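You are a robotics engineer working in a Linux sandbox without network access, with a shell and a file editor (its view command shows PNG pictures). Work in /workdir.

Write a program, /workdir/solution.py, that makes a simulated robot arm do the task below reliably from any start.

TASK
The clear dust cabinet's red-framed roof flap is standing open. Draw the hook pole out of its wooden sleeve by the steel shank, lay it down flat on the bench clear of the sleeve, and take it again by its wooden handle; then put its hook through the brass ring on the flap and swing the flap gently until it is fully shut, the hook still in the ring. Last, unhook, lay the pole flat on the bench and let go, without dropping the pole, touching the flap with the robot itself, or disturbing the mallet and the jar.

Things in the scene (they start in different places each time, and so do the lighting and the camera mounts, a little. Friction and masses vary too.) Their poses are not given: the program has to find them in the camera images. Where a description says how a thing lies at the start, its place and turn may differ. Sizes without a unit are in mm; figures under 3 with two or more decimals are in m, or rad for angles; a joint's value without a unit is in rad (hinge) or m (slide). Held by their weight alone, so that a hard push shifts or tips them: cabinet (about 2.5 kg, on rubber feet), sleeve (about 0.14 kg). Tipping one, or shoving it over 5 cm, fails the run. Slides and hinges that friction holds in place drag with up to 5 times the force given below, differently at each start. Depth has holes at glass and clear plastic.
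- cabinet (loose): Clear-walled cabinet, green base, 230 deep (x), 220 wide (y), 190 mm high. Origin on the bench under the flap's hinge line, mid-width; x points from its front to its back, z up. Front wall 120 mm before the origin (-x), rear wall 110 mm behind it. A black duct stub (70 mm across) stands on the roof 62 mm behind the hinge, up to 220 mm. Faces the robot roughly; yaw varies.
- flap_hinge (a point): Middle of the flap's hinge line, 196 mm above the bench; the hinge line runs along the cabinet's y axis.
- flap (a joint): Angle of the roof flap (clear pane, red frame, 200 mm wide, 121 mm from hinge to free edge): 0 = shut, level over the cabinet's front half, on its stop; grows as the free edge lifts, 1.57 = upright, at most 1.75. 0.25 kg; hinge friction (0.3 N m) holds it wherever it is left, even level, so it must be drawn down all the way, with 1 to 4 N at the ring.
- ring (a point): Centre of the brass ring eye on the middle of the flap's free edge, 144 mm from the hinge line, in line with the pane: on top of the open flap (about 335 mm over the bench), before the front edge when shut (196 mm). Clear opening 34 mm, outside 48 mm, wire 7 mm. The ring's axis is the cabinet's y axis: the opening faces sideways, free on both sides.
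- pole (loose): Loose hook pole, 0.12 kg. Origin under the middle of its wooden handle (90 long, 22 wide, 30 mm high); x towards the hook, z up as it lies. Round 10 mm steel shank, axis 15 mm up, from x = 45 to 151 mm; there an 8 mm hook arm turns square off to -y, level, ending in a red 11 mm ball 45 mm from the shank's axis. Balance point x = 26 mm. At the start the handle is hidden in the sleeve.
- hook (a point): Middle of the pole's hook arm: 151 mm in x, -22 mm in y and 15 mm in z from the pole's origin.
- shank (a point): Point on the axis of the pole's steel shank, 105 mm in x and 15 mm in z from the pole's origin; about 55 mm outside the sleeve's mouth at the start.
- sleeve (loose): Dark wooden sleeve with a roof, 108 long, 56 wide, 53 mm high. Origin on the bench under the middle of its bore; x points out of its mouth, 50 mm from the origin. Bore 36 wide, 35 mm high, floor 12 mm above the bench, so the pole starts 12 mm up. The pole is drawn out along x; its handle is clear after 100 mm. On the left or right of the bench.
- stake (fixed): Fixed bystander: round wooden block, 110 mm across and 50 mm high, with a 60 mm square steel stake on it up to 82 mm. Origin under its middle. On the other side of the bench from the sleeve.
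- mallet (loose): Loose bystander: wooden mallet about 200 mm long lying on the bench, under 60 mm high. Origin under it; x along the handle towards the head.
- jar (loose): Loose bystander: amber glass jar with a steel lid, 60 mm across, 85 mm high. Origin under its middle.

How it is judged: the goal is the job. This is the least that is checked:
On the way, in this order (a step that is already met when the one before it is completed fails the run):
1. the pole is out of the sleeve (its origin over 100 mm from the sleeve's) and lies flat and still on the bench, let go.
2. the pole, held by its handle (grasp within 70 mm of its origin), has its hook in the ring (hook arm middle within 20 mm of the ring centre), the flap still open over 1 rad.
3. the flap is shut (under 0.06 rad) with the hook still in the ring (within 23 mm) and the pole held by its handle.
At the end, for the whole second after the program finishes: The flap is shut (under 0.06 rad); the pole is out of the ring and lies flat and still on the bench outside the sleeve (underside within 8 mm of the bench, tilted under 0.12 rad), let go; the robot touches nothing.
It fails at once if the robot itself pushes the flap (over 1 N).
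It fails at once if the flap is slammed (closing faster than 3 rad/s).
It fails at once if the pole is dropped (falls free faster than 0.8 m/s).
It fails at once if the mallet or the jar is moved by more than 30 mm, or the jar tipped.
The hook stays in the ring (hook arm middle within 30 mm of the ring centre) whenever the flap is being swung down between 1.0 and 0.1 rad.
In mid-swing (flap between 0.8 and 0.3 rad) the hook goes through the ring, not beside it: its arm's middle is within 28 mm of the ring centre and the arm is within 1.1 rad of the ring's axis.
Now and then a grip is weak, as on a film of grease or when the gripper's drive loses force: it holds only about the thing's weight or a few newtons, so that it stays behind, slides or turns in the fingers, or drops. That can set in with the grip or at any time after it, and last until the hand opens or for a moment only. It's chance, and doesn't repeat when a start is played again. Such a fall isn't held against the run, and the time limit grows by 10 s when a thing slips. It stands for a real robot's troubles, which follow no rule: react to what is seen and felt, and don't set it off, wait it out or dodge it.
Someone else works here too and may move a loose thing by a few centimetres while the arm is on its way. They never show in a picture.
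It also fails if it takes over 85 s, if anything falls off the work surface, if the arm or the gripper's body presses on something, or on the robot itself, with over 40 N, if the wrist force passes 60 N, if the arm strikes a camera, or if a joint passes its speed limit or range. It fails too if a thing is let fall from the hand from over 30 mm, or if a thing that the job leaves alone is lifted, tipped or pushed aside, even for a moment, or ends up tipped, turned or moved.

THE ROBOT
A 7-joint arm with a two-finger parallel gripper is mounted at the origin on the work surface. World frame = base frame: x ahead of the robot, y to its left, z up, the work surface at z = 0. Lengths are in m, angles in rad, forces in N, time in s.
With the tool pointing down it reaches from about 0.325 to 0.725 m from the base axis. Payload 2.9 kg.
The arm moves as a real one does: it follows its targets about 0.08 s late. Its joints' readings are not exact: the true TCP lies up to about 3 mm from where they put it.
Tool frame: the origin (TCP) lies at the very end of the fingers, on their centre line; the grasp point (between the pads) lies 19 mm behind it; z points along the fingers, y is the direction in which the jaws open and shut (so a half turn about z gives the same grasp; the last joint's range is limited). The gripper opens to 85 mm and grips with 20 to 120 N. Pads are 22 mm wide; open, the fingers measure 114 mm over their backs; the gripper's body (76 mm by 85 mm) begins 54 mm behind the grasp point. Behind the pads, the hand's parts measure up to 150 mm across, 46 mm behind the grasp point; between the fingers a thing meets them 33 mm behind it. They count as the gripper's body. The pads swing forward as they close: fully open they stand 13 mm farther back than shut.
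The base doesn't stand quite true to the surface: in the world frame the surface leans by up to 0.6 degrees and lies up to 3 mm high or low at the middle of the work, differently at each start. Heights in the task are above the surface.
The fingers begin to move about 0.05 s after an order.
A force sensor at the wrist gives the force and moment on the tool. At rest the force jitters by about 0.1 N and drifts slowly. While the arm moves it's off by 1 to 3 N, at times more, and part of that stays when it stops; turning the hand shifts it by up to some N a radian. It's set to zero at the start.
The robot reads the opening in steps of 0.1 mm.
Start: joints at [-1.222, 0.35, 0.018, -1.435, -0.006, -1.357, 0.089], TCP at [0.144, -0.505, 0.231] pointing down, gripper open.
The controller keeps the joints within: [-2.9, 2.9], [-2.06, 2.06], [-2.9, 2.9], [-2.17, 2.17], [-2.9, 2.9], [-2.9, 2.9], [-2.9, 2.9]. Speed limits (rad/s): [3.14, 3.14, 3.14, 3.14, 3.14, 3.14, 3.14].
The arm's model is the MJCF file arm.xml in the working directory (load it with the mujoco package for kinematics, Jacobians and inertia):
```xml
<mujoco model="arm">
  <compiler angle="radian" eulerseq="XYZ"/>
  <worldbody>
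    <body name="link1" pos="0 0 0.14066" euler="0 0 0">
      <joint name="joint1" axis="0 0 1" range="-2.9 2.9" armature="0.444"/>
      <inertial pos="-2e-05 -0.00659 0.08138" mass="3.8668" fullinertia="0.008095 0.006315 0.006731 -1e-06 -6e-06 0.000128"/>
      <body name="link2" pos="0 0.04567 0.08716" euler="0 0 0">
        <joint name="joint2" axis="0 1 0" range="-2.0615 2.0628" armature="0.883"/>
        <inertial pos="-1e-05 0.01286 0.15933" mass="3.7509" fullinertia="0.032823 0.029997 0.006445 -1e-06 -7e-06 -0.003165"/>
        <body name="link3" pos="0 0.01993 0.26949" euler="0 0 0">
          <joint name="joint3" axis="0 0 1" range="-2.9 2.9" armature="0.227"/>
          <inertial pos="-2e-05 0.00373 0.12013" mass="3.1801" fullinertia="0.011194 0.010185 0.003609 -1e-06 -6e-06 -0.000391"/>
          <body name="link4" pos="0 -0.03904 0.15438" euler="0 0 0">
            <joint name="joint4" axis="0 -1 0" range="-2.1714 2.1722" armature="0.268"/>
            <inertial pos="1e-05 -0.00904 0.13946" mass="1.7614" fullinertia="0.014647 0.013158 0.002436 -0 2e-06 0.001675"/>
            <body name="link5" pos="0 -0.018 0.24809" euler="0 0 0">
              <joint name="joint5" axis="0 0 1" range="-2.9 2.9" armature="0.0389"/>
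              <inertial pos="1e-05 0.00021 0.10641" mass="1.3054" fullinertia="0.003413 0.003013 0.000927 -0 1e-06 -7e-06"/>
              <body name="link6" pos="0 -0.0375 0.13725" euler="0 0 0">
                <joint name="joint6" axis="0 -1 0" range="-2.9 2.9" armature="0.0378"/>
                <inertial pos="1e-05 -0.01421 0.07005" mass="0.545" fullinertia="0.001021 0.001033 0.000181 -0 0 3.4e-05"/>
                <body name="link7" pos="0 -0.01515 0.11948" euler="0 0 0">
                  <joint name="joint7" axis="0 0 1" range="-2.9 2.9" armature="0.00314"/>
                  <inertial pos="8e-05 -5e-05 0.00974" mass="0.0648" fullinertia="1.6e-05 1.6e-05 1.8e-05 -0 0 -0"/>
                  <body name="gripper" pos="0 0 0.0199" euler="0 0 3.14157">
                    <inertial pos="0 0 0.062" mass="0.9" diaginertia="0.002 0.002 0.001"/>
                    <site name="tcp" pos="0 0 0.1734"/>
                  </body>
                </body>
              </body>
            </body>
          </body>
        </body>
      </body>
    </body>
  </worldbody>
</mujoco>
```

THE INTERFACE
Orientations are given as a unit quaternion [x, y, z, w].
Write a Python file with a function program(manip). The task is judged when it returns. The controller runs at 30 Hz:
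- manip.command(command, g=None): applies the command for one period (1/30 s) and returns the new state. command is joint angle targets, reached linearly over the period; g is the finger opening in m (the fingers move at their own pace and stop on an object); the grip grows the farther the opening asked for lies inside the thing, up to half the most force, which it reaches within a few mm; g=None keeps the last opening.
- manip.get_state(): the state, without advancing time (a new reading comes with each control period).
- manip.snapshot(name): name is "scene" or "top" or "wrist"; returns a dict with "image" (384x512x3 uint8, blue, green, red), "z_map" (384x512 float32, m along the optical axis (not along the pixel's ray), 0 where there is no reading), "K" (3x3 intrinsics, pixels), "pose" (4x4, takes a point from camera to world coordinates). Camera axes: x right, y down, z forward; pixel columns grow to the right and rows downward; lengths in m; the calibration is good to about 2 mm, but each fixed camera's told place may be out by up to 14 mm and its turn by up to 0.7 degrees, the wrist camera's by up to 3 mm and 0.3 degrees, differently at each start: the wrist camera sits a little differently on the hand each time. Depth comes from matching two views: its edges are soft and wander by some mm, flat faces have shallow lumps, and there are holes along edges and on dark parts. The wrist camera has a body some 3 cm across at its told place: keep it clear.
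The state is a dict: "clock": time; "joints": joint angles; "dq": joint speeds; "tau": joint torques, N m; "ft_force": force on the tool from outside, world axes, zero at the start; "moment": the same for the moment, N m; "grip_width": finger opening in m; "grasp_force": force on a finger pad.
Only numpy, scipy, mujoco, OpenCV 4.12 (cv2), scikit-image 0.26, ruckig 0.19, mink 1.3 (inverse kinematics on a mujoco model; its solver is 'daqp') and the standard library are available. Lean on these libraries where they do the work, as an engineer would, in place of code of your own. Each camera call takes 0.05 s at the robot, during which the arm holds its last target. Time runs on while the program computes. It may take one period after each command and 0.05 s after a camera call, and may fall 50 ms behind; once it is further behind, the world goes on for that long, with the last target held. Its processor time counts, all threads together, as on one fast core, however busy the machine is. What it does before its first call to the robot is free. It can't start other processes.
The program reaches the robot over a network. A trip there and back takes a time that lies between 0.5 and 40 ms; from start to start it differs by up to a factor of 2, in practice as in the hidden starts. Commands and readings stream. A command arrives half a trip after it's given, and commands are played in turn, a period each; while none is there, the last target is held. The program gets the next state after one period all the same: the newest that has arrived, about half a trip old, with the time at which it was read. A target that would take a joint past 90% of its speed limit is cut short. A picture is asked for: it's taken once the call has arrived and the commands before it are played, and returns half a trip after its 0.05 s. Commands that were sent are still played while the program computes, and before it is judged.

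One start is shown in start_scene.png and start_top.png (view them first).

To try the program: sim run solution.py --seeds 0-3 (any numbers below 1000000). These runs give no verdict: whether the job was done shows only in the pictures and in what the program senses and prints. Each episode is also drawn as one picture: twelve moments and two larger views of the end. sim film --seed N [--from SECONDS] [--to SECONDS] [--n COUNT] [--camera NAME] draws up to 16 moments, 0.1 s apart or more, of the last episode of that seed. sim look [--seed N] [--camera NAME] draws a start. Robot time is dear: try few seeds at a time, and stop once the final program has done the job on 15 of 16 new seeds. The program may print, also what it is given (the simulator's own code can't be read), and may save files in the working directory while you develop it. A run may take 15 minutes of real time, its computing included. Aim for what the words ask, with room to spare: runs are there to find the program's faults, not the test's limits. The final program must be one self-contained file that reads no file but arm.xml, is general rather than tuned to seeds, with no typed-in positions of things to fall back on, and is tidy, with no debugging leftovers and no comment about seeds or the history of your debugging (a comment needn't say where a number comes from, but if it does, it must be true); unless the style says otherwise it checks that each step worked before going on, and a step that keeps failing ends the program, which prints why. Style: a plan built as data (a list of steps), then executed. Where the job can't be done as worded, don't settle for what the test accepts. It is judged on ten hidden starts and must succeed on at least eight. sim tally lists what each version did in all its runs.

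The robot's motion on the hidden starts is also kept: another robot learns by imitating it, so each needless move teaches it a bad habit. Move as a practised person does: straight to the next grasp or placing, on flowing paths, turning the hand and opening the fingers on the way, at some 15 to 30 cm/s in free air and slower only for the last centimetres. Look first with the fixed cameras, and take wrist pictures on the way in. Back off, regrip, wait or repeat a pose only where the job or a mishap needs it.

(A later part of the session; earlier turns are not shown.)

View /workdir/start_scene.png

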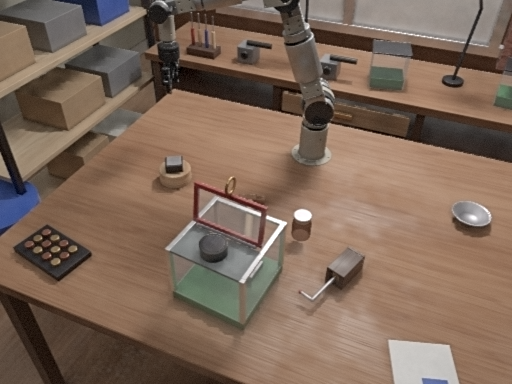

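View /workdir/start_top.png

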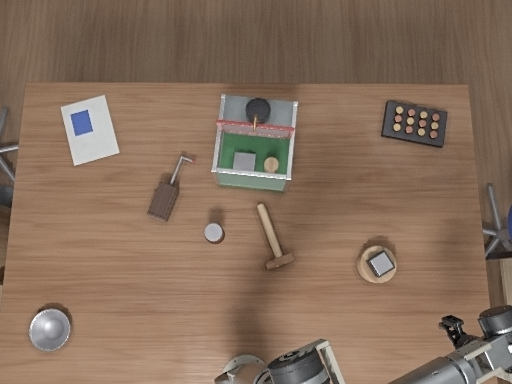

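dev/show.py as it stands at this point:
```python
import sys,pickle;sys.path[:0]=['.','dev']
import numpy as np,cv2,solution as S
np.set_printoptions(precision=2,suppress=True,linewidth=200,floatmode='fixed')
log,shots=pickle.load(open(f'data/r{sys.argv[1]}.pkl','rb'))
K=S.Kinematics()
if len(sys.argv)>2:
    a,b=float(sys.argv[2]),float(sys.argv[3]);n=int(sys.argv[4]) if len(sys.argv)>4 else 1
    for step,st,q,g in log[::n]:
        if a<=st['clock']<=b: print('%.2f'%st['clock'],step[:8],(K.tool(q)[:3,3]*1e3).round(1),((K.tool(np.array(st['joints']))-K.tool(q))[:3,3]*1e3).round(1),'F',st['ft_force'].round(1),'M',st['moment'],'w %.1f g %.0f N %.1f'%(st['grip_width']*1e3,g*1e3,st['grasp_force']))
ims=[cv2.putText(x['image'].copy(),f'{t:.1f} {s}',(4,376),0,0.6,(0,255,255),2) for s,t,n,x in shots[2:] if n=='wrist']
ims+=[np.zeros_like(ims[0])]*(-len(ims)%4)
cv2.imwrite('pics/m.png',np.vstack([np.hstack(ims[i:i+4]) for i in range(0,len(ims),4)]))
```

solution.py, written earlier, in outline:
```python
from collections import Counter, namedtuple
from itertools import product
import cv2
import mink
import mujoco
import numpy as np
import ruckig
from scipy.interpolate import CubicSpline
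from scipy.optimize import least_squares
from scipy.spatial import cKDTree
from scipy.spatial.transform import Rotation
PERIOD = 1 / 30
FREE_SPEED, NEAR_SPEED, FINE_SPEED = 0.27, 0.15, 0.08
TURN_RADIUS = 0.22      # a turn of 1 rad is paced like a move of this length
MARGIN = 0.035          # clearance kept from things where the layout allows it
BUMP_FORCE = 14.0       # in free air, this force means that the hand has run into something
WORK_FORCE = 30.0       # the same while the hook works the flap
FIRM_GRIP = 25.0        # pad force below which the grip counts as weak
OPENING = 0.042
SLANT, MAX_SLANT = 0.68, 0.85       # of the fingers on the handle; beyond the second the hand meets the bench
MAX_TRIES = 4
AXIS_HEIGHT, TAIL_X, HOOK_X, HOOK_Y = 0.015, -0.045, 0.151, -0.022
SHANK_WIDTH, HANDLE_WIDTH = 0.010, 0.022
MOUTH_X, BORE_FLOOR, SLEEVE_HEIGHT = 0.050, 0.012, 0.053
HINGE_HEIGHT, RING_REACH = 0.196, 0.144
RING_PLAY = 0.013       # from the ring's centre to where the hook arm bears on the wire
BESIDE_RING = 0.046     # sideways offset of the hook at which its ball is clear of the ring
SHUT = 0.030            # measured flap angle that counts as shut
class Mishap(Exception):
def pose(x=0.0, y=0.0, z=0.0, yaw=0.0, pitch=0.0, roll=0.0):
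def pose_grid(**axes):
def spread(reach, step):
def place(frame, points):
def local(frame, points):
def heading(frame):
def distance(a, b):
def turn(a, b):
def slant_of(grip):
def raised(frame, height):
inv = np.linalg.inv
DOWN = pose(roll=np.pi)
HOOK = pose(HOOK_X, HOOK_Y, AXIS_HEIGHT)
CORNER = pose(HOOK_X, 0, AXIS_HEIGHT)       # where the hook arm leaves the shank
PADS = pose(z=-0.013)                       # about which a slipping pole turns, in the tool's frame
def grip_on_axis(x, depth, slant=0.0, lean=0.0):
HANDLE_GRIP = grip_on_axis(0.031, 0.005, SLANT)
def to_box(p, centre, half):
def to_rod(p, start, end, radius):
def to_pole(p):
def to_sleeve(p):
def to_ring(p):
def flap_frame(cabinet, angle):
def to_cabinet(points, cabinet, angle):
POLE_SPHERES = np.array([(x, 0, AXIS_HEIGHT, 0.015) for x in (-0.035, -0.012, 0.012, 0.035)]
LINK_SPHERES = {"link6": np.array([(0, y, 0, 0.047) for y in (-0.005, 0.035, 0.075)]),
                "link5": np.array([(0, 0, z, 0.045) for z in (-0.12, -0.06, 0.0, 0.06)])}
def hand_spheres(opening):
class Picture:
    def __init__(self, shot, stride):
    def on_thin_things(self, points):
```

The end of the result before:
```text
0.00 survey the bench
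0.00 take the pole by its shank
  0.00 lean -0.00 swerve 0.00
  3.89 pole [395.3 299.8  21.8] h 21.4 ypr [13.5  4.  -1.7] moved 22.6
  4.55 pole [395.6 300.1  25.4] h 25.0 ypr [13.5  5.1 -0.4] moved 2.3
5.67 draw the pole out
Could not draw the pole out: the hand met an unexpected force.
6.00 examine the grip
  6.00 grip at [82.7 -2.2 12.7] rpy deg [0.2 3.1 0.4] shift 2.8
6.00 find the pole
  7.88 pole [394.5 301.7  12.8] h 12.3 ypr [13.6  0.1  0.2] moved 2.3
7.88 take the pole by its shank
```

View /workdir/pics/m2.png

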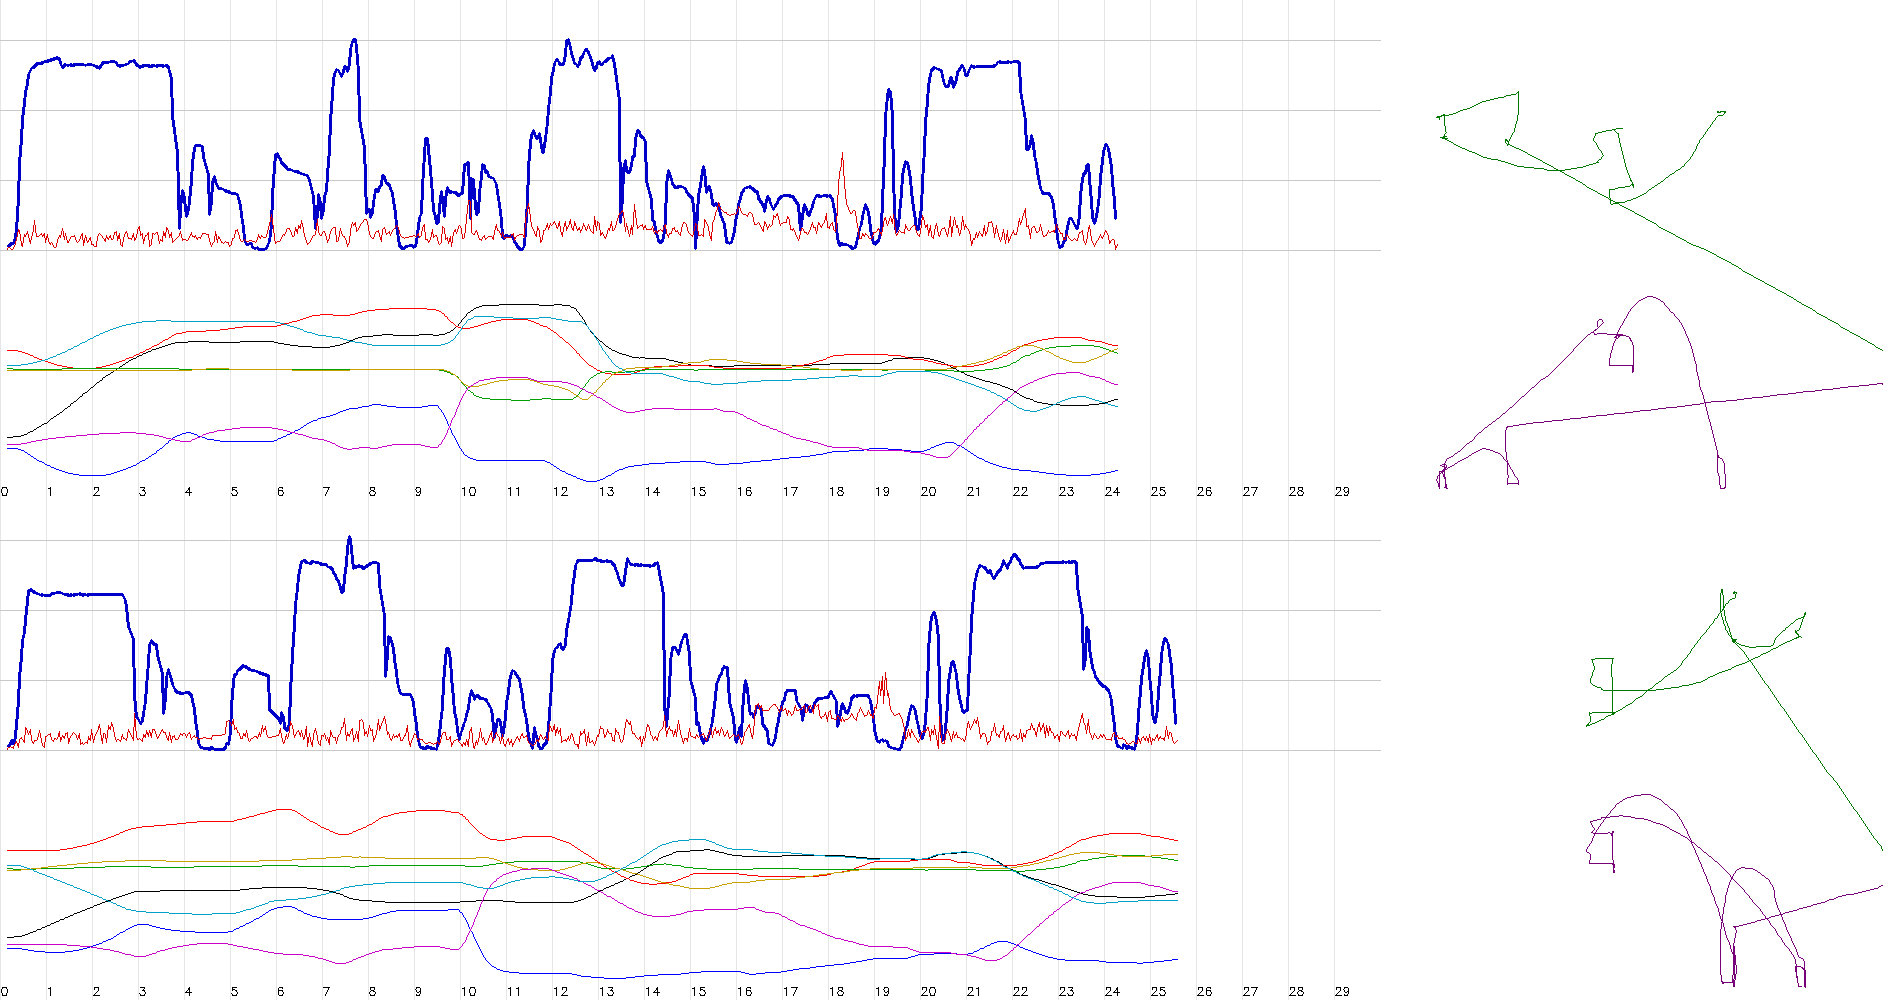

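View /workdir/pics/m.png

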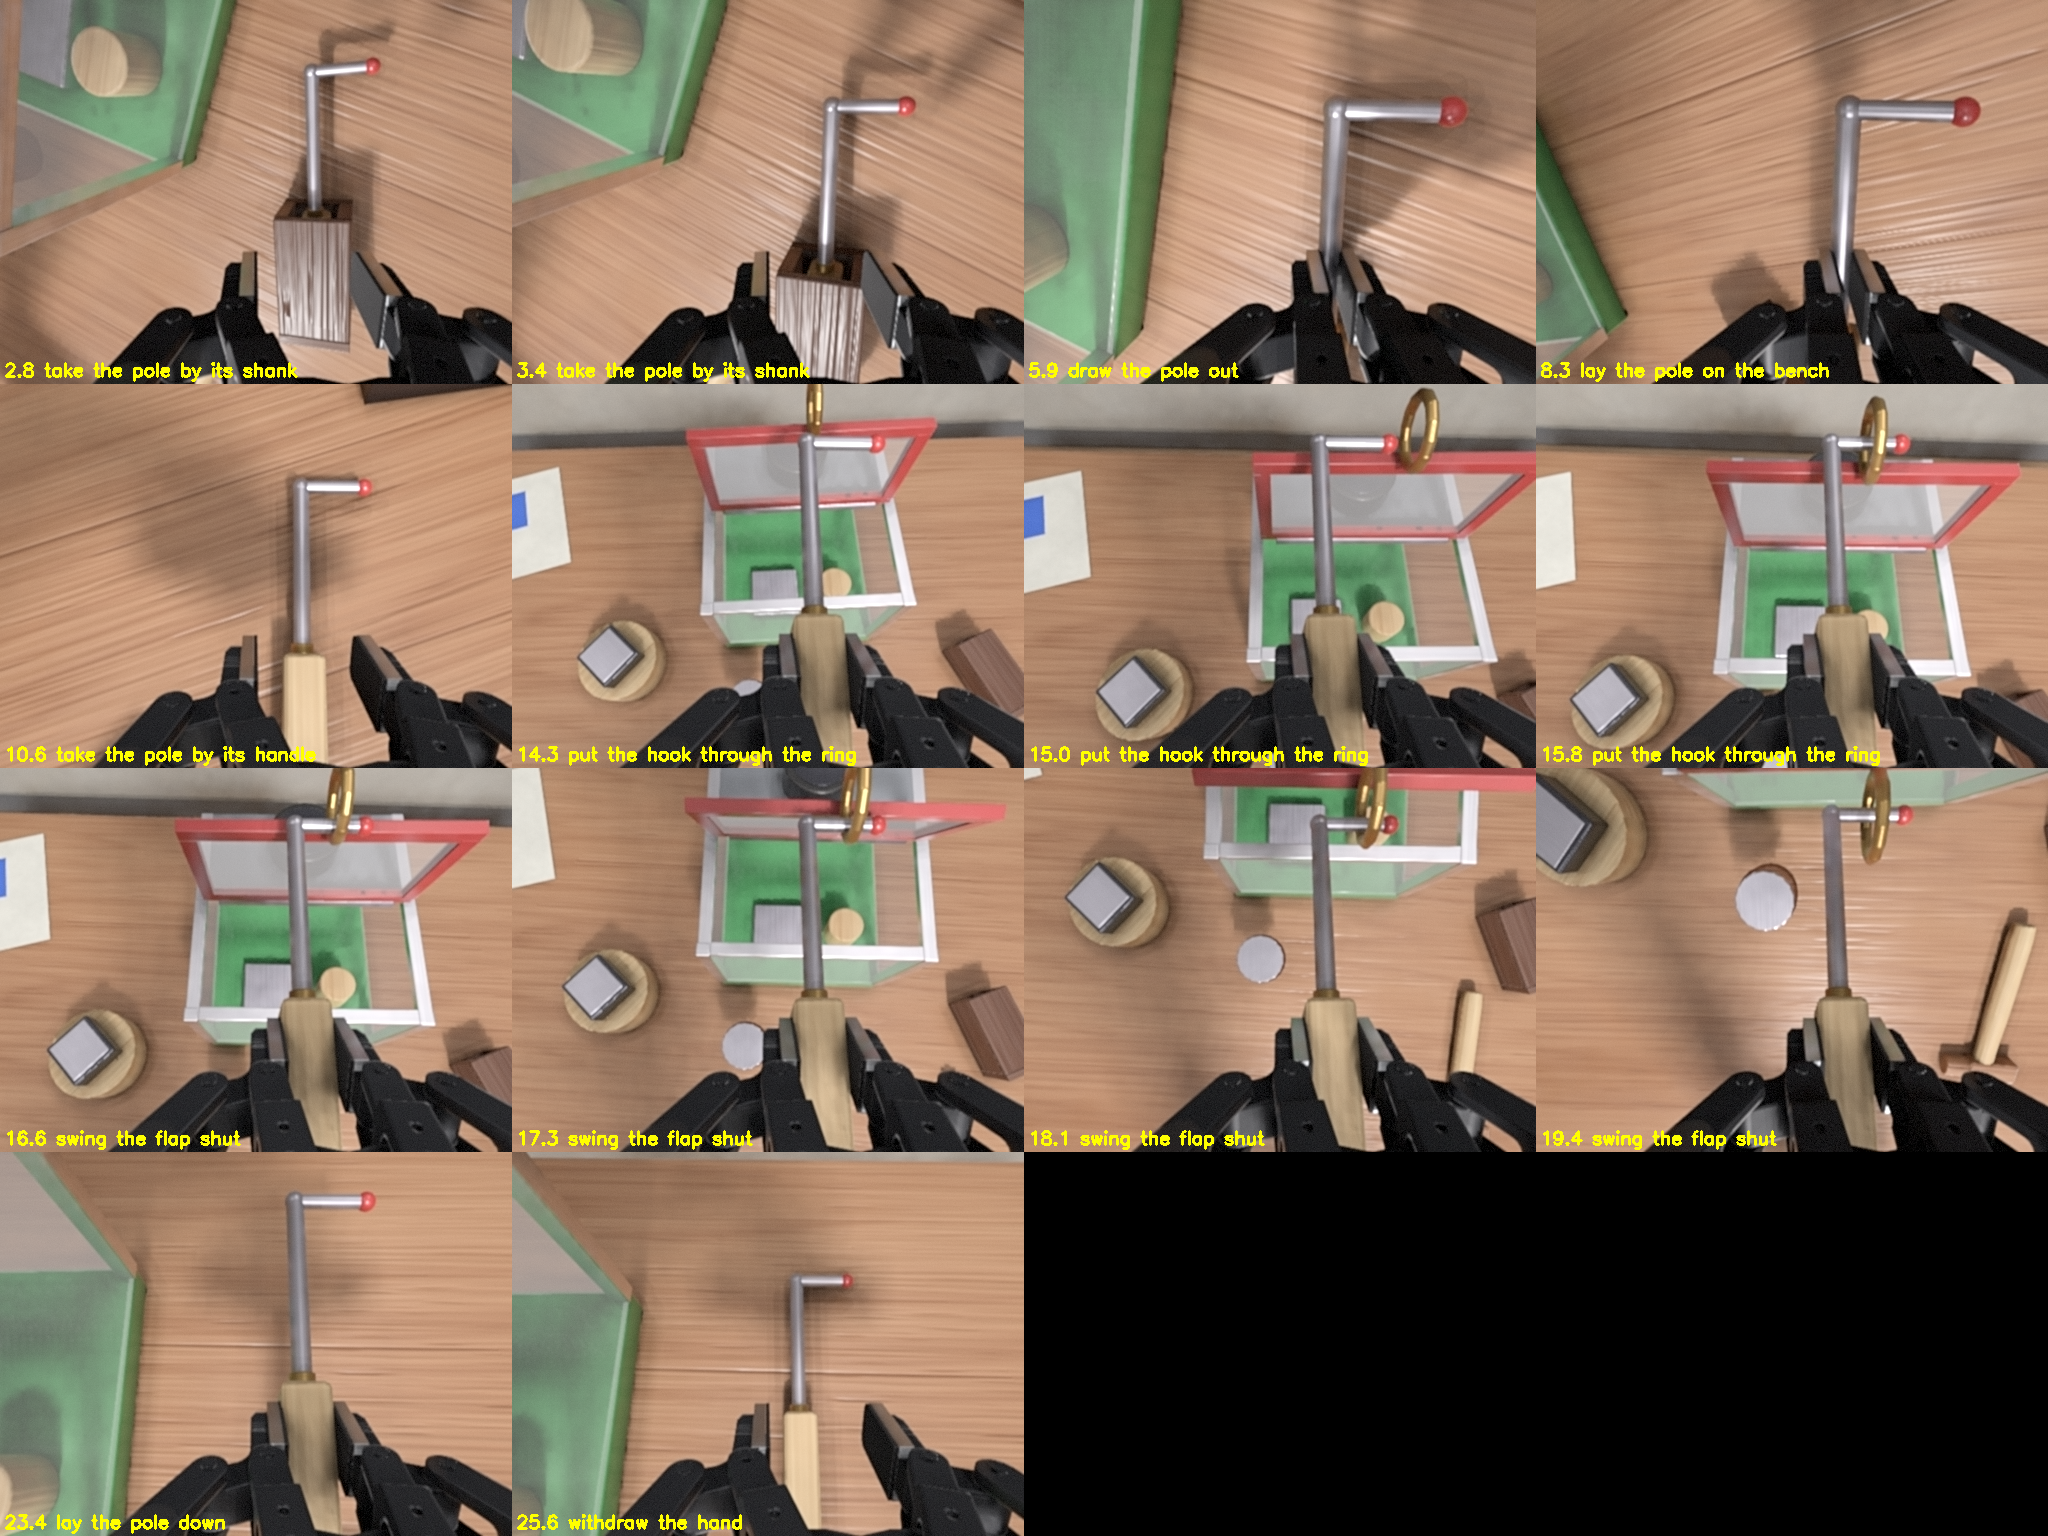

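```bash
cd /workdir; python dev/show.py 52748 18.2 19.5; python dev/show.py 180 17.9 18.5; python -c "
import solution as S,numpy as np
for L,v in ((0.035,.15),(0.5,.27),(0.045,.08)):
    s=S.Stroke([S.pose(),S.pose(L)],v);print(s.time_left,s.braking_time,s.profile.profiles[0][0].t)"
```

```text
18.22 swing th [430.30  55.50 305.50] [3.40 2.30 5.70] F [ 3.20 -0.30  3.70] M [-0.08 -1.52  0.12] w 20.8 g 0 N 61.0
18.25 swing th [429.70  55.50 303.80] [3.40 2.30 6.60] F [3.10 0.10 3.50] M [-0.09 -1.55  0.12] w 20.8 g 0 N 61.1
18.28 swing th [429.30  55.40 302.30] [3.00 2.40 6.40] F [3.20 0.10 2.50] M [-0.11 -1.56  0.10] w 20.8 g 0 N 61.1
18.32 swing th [429.00  55.30 301.00] [2.40 2.50 5.70] F [2.50 0.30 3.80] M [-0.06 -1.51  0.13] w 20.8 g 0 N 61.0
18.35 swing th [428.70  55.20 299.40] [1.80 2.60 5.20] F [1.40 0.60 3.70] M [-0.07 -1.48  0.12] w 20.8 g 0 N 61.1
18.38 swing th [428.50  55.20 297.60] [1.50 2.60 5.20] F [1.90 1.00 3.80] M [-0.09 -1.46  0.12] w 20.8 g 0 N 61.1
18.42 swing th [428.20  55.10 295.50] [1.40 2.60 5.70] F [2.10 1.40 3.60] M [-0.07 -1.45  0.13] w 20.8 g 0 N 61.1
18.45 swing th [427.90  55.10 293.10] [1.30 2.50 6.40] F [1.40 1.60 3.90] M [-0.03 -1.46  0.15] w 20.8 g 0 N 61.0
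18.48 swing th [427.70  55.10 290.60] [1.20 2.40 6.90] F [1.10 0.90 4.50] M [-0.03 -1.44  0.15] w 20.8 g 0 N 61.1
18.52 swing th [427.60  55.10 288.10] [0.90 2.20 7.10] F [2.20 1.60 4.40] M [ 0.02 -1.37  0.17] w 20.8 g 0 N 61.1
18.55 swing th [427.60  55.10 285.60] [0.50 2.00 7.10] F [2.30 1.10 4.00] M [ 0.00 -1.36  0.14] w 20.8 g 0 N 61.2
18.58 swing th [427.70  55.10 283.10] [0.10 1.80 7.00] F [2.70 0.60 3.60] M [-0.05 -1.33  0.12] w 20.8 g 0 N 61.2
18.62 swing th [428.00  55.10 280.60] [-0.30  1.70  7.00] F [ 2.00 -0.30  3.60] M [-0.04 -1.30  0.12] w 20.8 g 0 N 61.2
18.65 swing th [428.40  55.10 278.10] [-0.70  1.50  7.00] F [1.80 0.70 4.80] M [-0.00 -1.25  0.12] w 20.8 g 0 N 61.2
18.68 swing th [428.80  55.10 275.60] [-1.10  1.30  6.90] F [0.80 1.70 5.20] M [-0.02 -1.21  0.13] w 20.8 g 0 N 61.2
18.72 swing th [429.40  55.20 273.10] [-1.40  1.10  6.80] F [0.60 1.60 5.80] M [-0.03 -1.17  0.12] w 20.8 g 0 N 61.3
18.75 swing th [430.10  55.20 270.50] [-1.80  0.90  6.80] F [0.60 1.30 5.30] M [-0.03 -1.15  0.11] w 20.8 g 0 N 61.3
18.78 swing th [430.80  55.20 268.10] [-2.20  0.70  6.60] F [0.80 0.30 4.70] M [-0.03 -1.09  0.10] w 20.8 g 0 N 61.3
18.82 swing th [431.60  55.20 265.80] [-2.40  0.50  6.40] F [ 0.60 -0.20  4.90] M [-0.04 -1.06  0.10] w 20.8 g 0 N 61.3
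18.85 swing th [432.30  55.20 263.60] [-2.60  0.40  6.10] F [0.50 0.50 5.00] M [-0.04 -1.02  0.10] w 20.8 g 0 N 61.3
18.88 swing th [432.90  55.20 261.80] [-2.50  0.20  5.40] F [1.50 0.40 5.40] M [-0.02 -0.98  0.09] w 20.8 g 0 N 61.3
18.92 swing th [433.20  55.20 260.50] [-2.20  0.00  4.30] F [0.80 0.90 4.80] M [ 0.00 -0.94  0.11] w 20.8 g 0 N 61.3
18.95 swing th [433.50  55.20 259.60] [-1.80 -0.20  3.00] F [0.20 1.20 4.90] M [ 0.07 -0.88  0.12] w 20.8 g 0 N 61.4
18.98 swing th [433.60  55.20 258.90] [-1.50 -0.50  2.00] F [0.20 1.40 4.30] M [ 0.12 -0.84  0.14] w 20.8 g 0 N 61.4
19.02 swing th [433.80  55.20 258.30] [-1.30 -0.80  1.40] F [-0.80  1.80  5.70] M [ 0.10 -0.69  0.08] w 20.8 g 0 N 61.6
19.05 swing th [433.90  55.20 257.70] [-1.30 -1.10  1.60] F [-0.70  0.20  5.90] M [-0.22 -0.81  0.03] w 20.8 g 0 N 61.5
19.08 swing th [434.00  55.20 257.00] [-1.10 -1.20  1.80] F [-0.50 -0.10  7.30] M [-0.18 -0.71  0.02] w 20.8 g 0 N 61.6
19.12 swing th [434.10  55.20 256.40] [-1.20 -1.10  2.00] F [-2.00  0.20  9.60] M [-0.16 -0.63  0.03] w 20.8 g 0 N 61.7
19.15 swing th [434.30  55.20 255.80] [-1.30 -1.00  2.40] F [-0.20 -0.50  7.80] M [-0.13 -0.59  0.01] w 20.8 g 0 N 61.5
19.18 swing th [434.40  55.20 255.10] [-1.40 -1.00  2.40] F [-2.60  0.60 10.20] M [-0.14 -0.66  0.03] w 20.8 g 0 N 61.7
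19.22 swing th [434.50  55.20 254.50] [-1.60 -1.00  2.60] F [-1.20  0.50  6.50] M [-0.15 -0.82  0.02] w 20.8 g 0 N 61.3
19.25 swing th [434.60  55.20 253.80] [-1.60 -1.00  2.90] F [-1.90  1.30 10.80] M [-0.08 -0.63  0.03] w 20.8 g 0 N 61.7
19.28 swing th [433.10  54.30 256.70] [-0.10 -0.00 -0.50] F [-2.00  0.20  7.50] M [-0.20 -0.70  0.01] w 20.8 g 0 N 61.4
19.32 swing th [433.10  54.30 256.70] [-0.10  0.00 -0.80] F [-2.30  0.50  7.80] M [-0.17 -0.52 -0.01] w 20.8 g 0 N 61.5
19.35 swing th [433.10  54.30 256.70] [-0.10 -0.10 -0.90] F [-1.40  0.30  5.60] M [-0.15 -0.59  0.04] w 20.8 g 0 N 61.2
19.44 swing th [433.10  54.30 256.70] [-0.40 -0.30 -0.90] F [-0.00  0.30  5.00] M [-0.18 -0.89  0.04] w 20.8 g 0 N 61.1
17.93 swing th [486.60  13.70 267.70] [-1.50 -0.90  6.90] F [0.40 0.80 3.80] M [ 0.14 -0.98  0.05] w 20.9 g 0 N 61.7
17.96 swing th [487.30  13.90 265.30] [-1.80 -1.00  6.80] F [-0.70  1.50  4.90] M [ 0.13 -0.93  0.06] w 20.9 g 0 N 61.7
17.99 swing th [488.10  14.10 262.90] [-2.00 -1.00  6.60] F [-0.70  0.30  3.00] M [ 0.13 -0.91  0.06] w 20.9 g 0 N 61.7
18.02 swing th [488.80  14.30 260.70] [-2.20 -1.00  6.40] F [-1.00 -0.60  2.90] M [ 0.11 -0.88  0.05] w 20.9 g 0 N 61.7
18.06 swing th [489.30  14.40 258.90] [-2.10 -0.90  5.60] F [-0.40 -0.50  3.50] M [ 0.09 -0.86  0.03] w 20.9 g 0 N 61.7
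18.09 swing th [489.70  14.50 257.60] [-1.70 -0.80  4.50] F [-0.60 -1.00  3.80] M [ 0.03 -0.83  0.01] w 20.9 g 0 N 61.7
18.12 swing th [489.90  14.60 256.70] [-1.40 -0.60  3.20] F [-0.20 -1.20  2.70] M [-0.02 -0.83  0.01] w 20.9 g 0 N 61.7
18.16 swing th [490.10  14.70 256.00] [-1.10 -0.20  2.10] F [-0.40 -1.30  2.30] M [-0.00 -0.80  0.00] w 20.9 g 0 N 61.8
18.19 swing th [490.20  14.70 255.30] [-0.90  0.20  1.50] F [-0.90 -2.00  2.60] M [-0.02 -0.76  0.02] w 20.9 g 0 N 61.8
18.23 swing th [490.30  14.70 254.70] [-1.10  0.60  1.60] F [-3.80 -1.30  8.50] M [-0.02 -0.51 -0.00] w 20.9 g 0 N 62.4
18.26 swing th [490.40  14.70 254.00] [-1.10  0.50  2.30] F [-4.30 -0.90 10.10] M [ 0.02 -0.30  0.01] w 20.9 g 0 N 62.3
18.29 swing th [490.60  14.80 253.40] [-1.00  0.30  2.70] F [-4.30 -1.20 11.40] M [-0.00 -0.37  0.03] w 20.9 g 0 N 62.5
18.32 swing th [489.50  15.10 256.10] [ 0.10 -0.10 -0.30] F [-4.70 -1.00 13.00] M [-0.01 -0.42  0.02] w 20.9 g 0 N 62.8
18.36 swing th [489.50  15.10 256.10] [ 0.30 -0.10 -0.40] F [-2.60 -1.30  9.10] M [-0.04 -0.67  0.01] w 20.9 g 0 N 62.2
18.39 swing th [489.50  15.10 256.10] [ 0.60 -0.00 -0.30] F [ 0.00 -0.80  6.60] M [ 0.02 -1.08  0.03] w 20.9 g 0 N 62.1
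18.49 swing th [489.50  15.10 256.10] [ 0.60  0.80 -0.10] F [ 0.10 -1.00  5.10] M [-0.03 -1.00 -0.00] w 20.9 g 0 N 61.9
0.5715084697803038 0.14287711744507595 [0.14287711744507595, 0.0, 0.2857542348901519, 0.0, 0.0, 0.0, 0.14287711744507595]
2.301852222222222 0.44999999999999996 [0.15, 0.15, 0.15, 1.4018522222222223, 0.15, 0.15, 0.15]
0.7934413576758503 0.23094010767585033 [0.11547005383792516, 0.0, 0.11547005383792516, 0.3315611423241496, 0.11547005383792516, 0.0, 0.11547005383792516]
```

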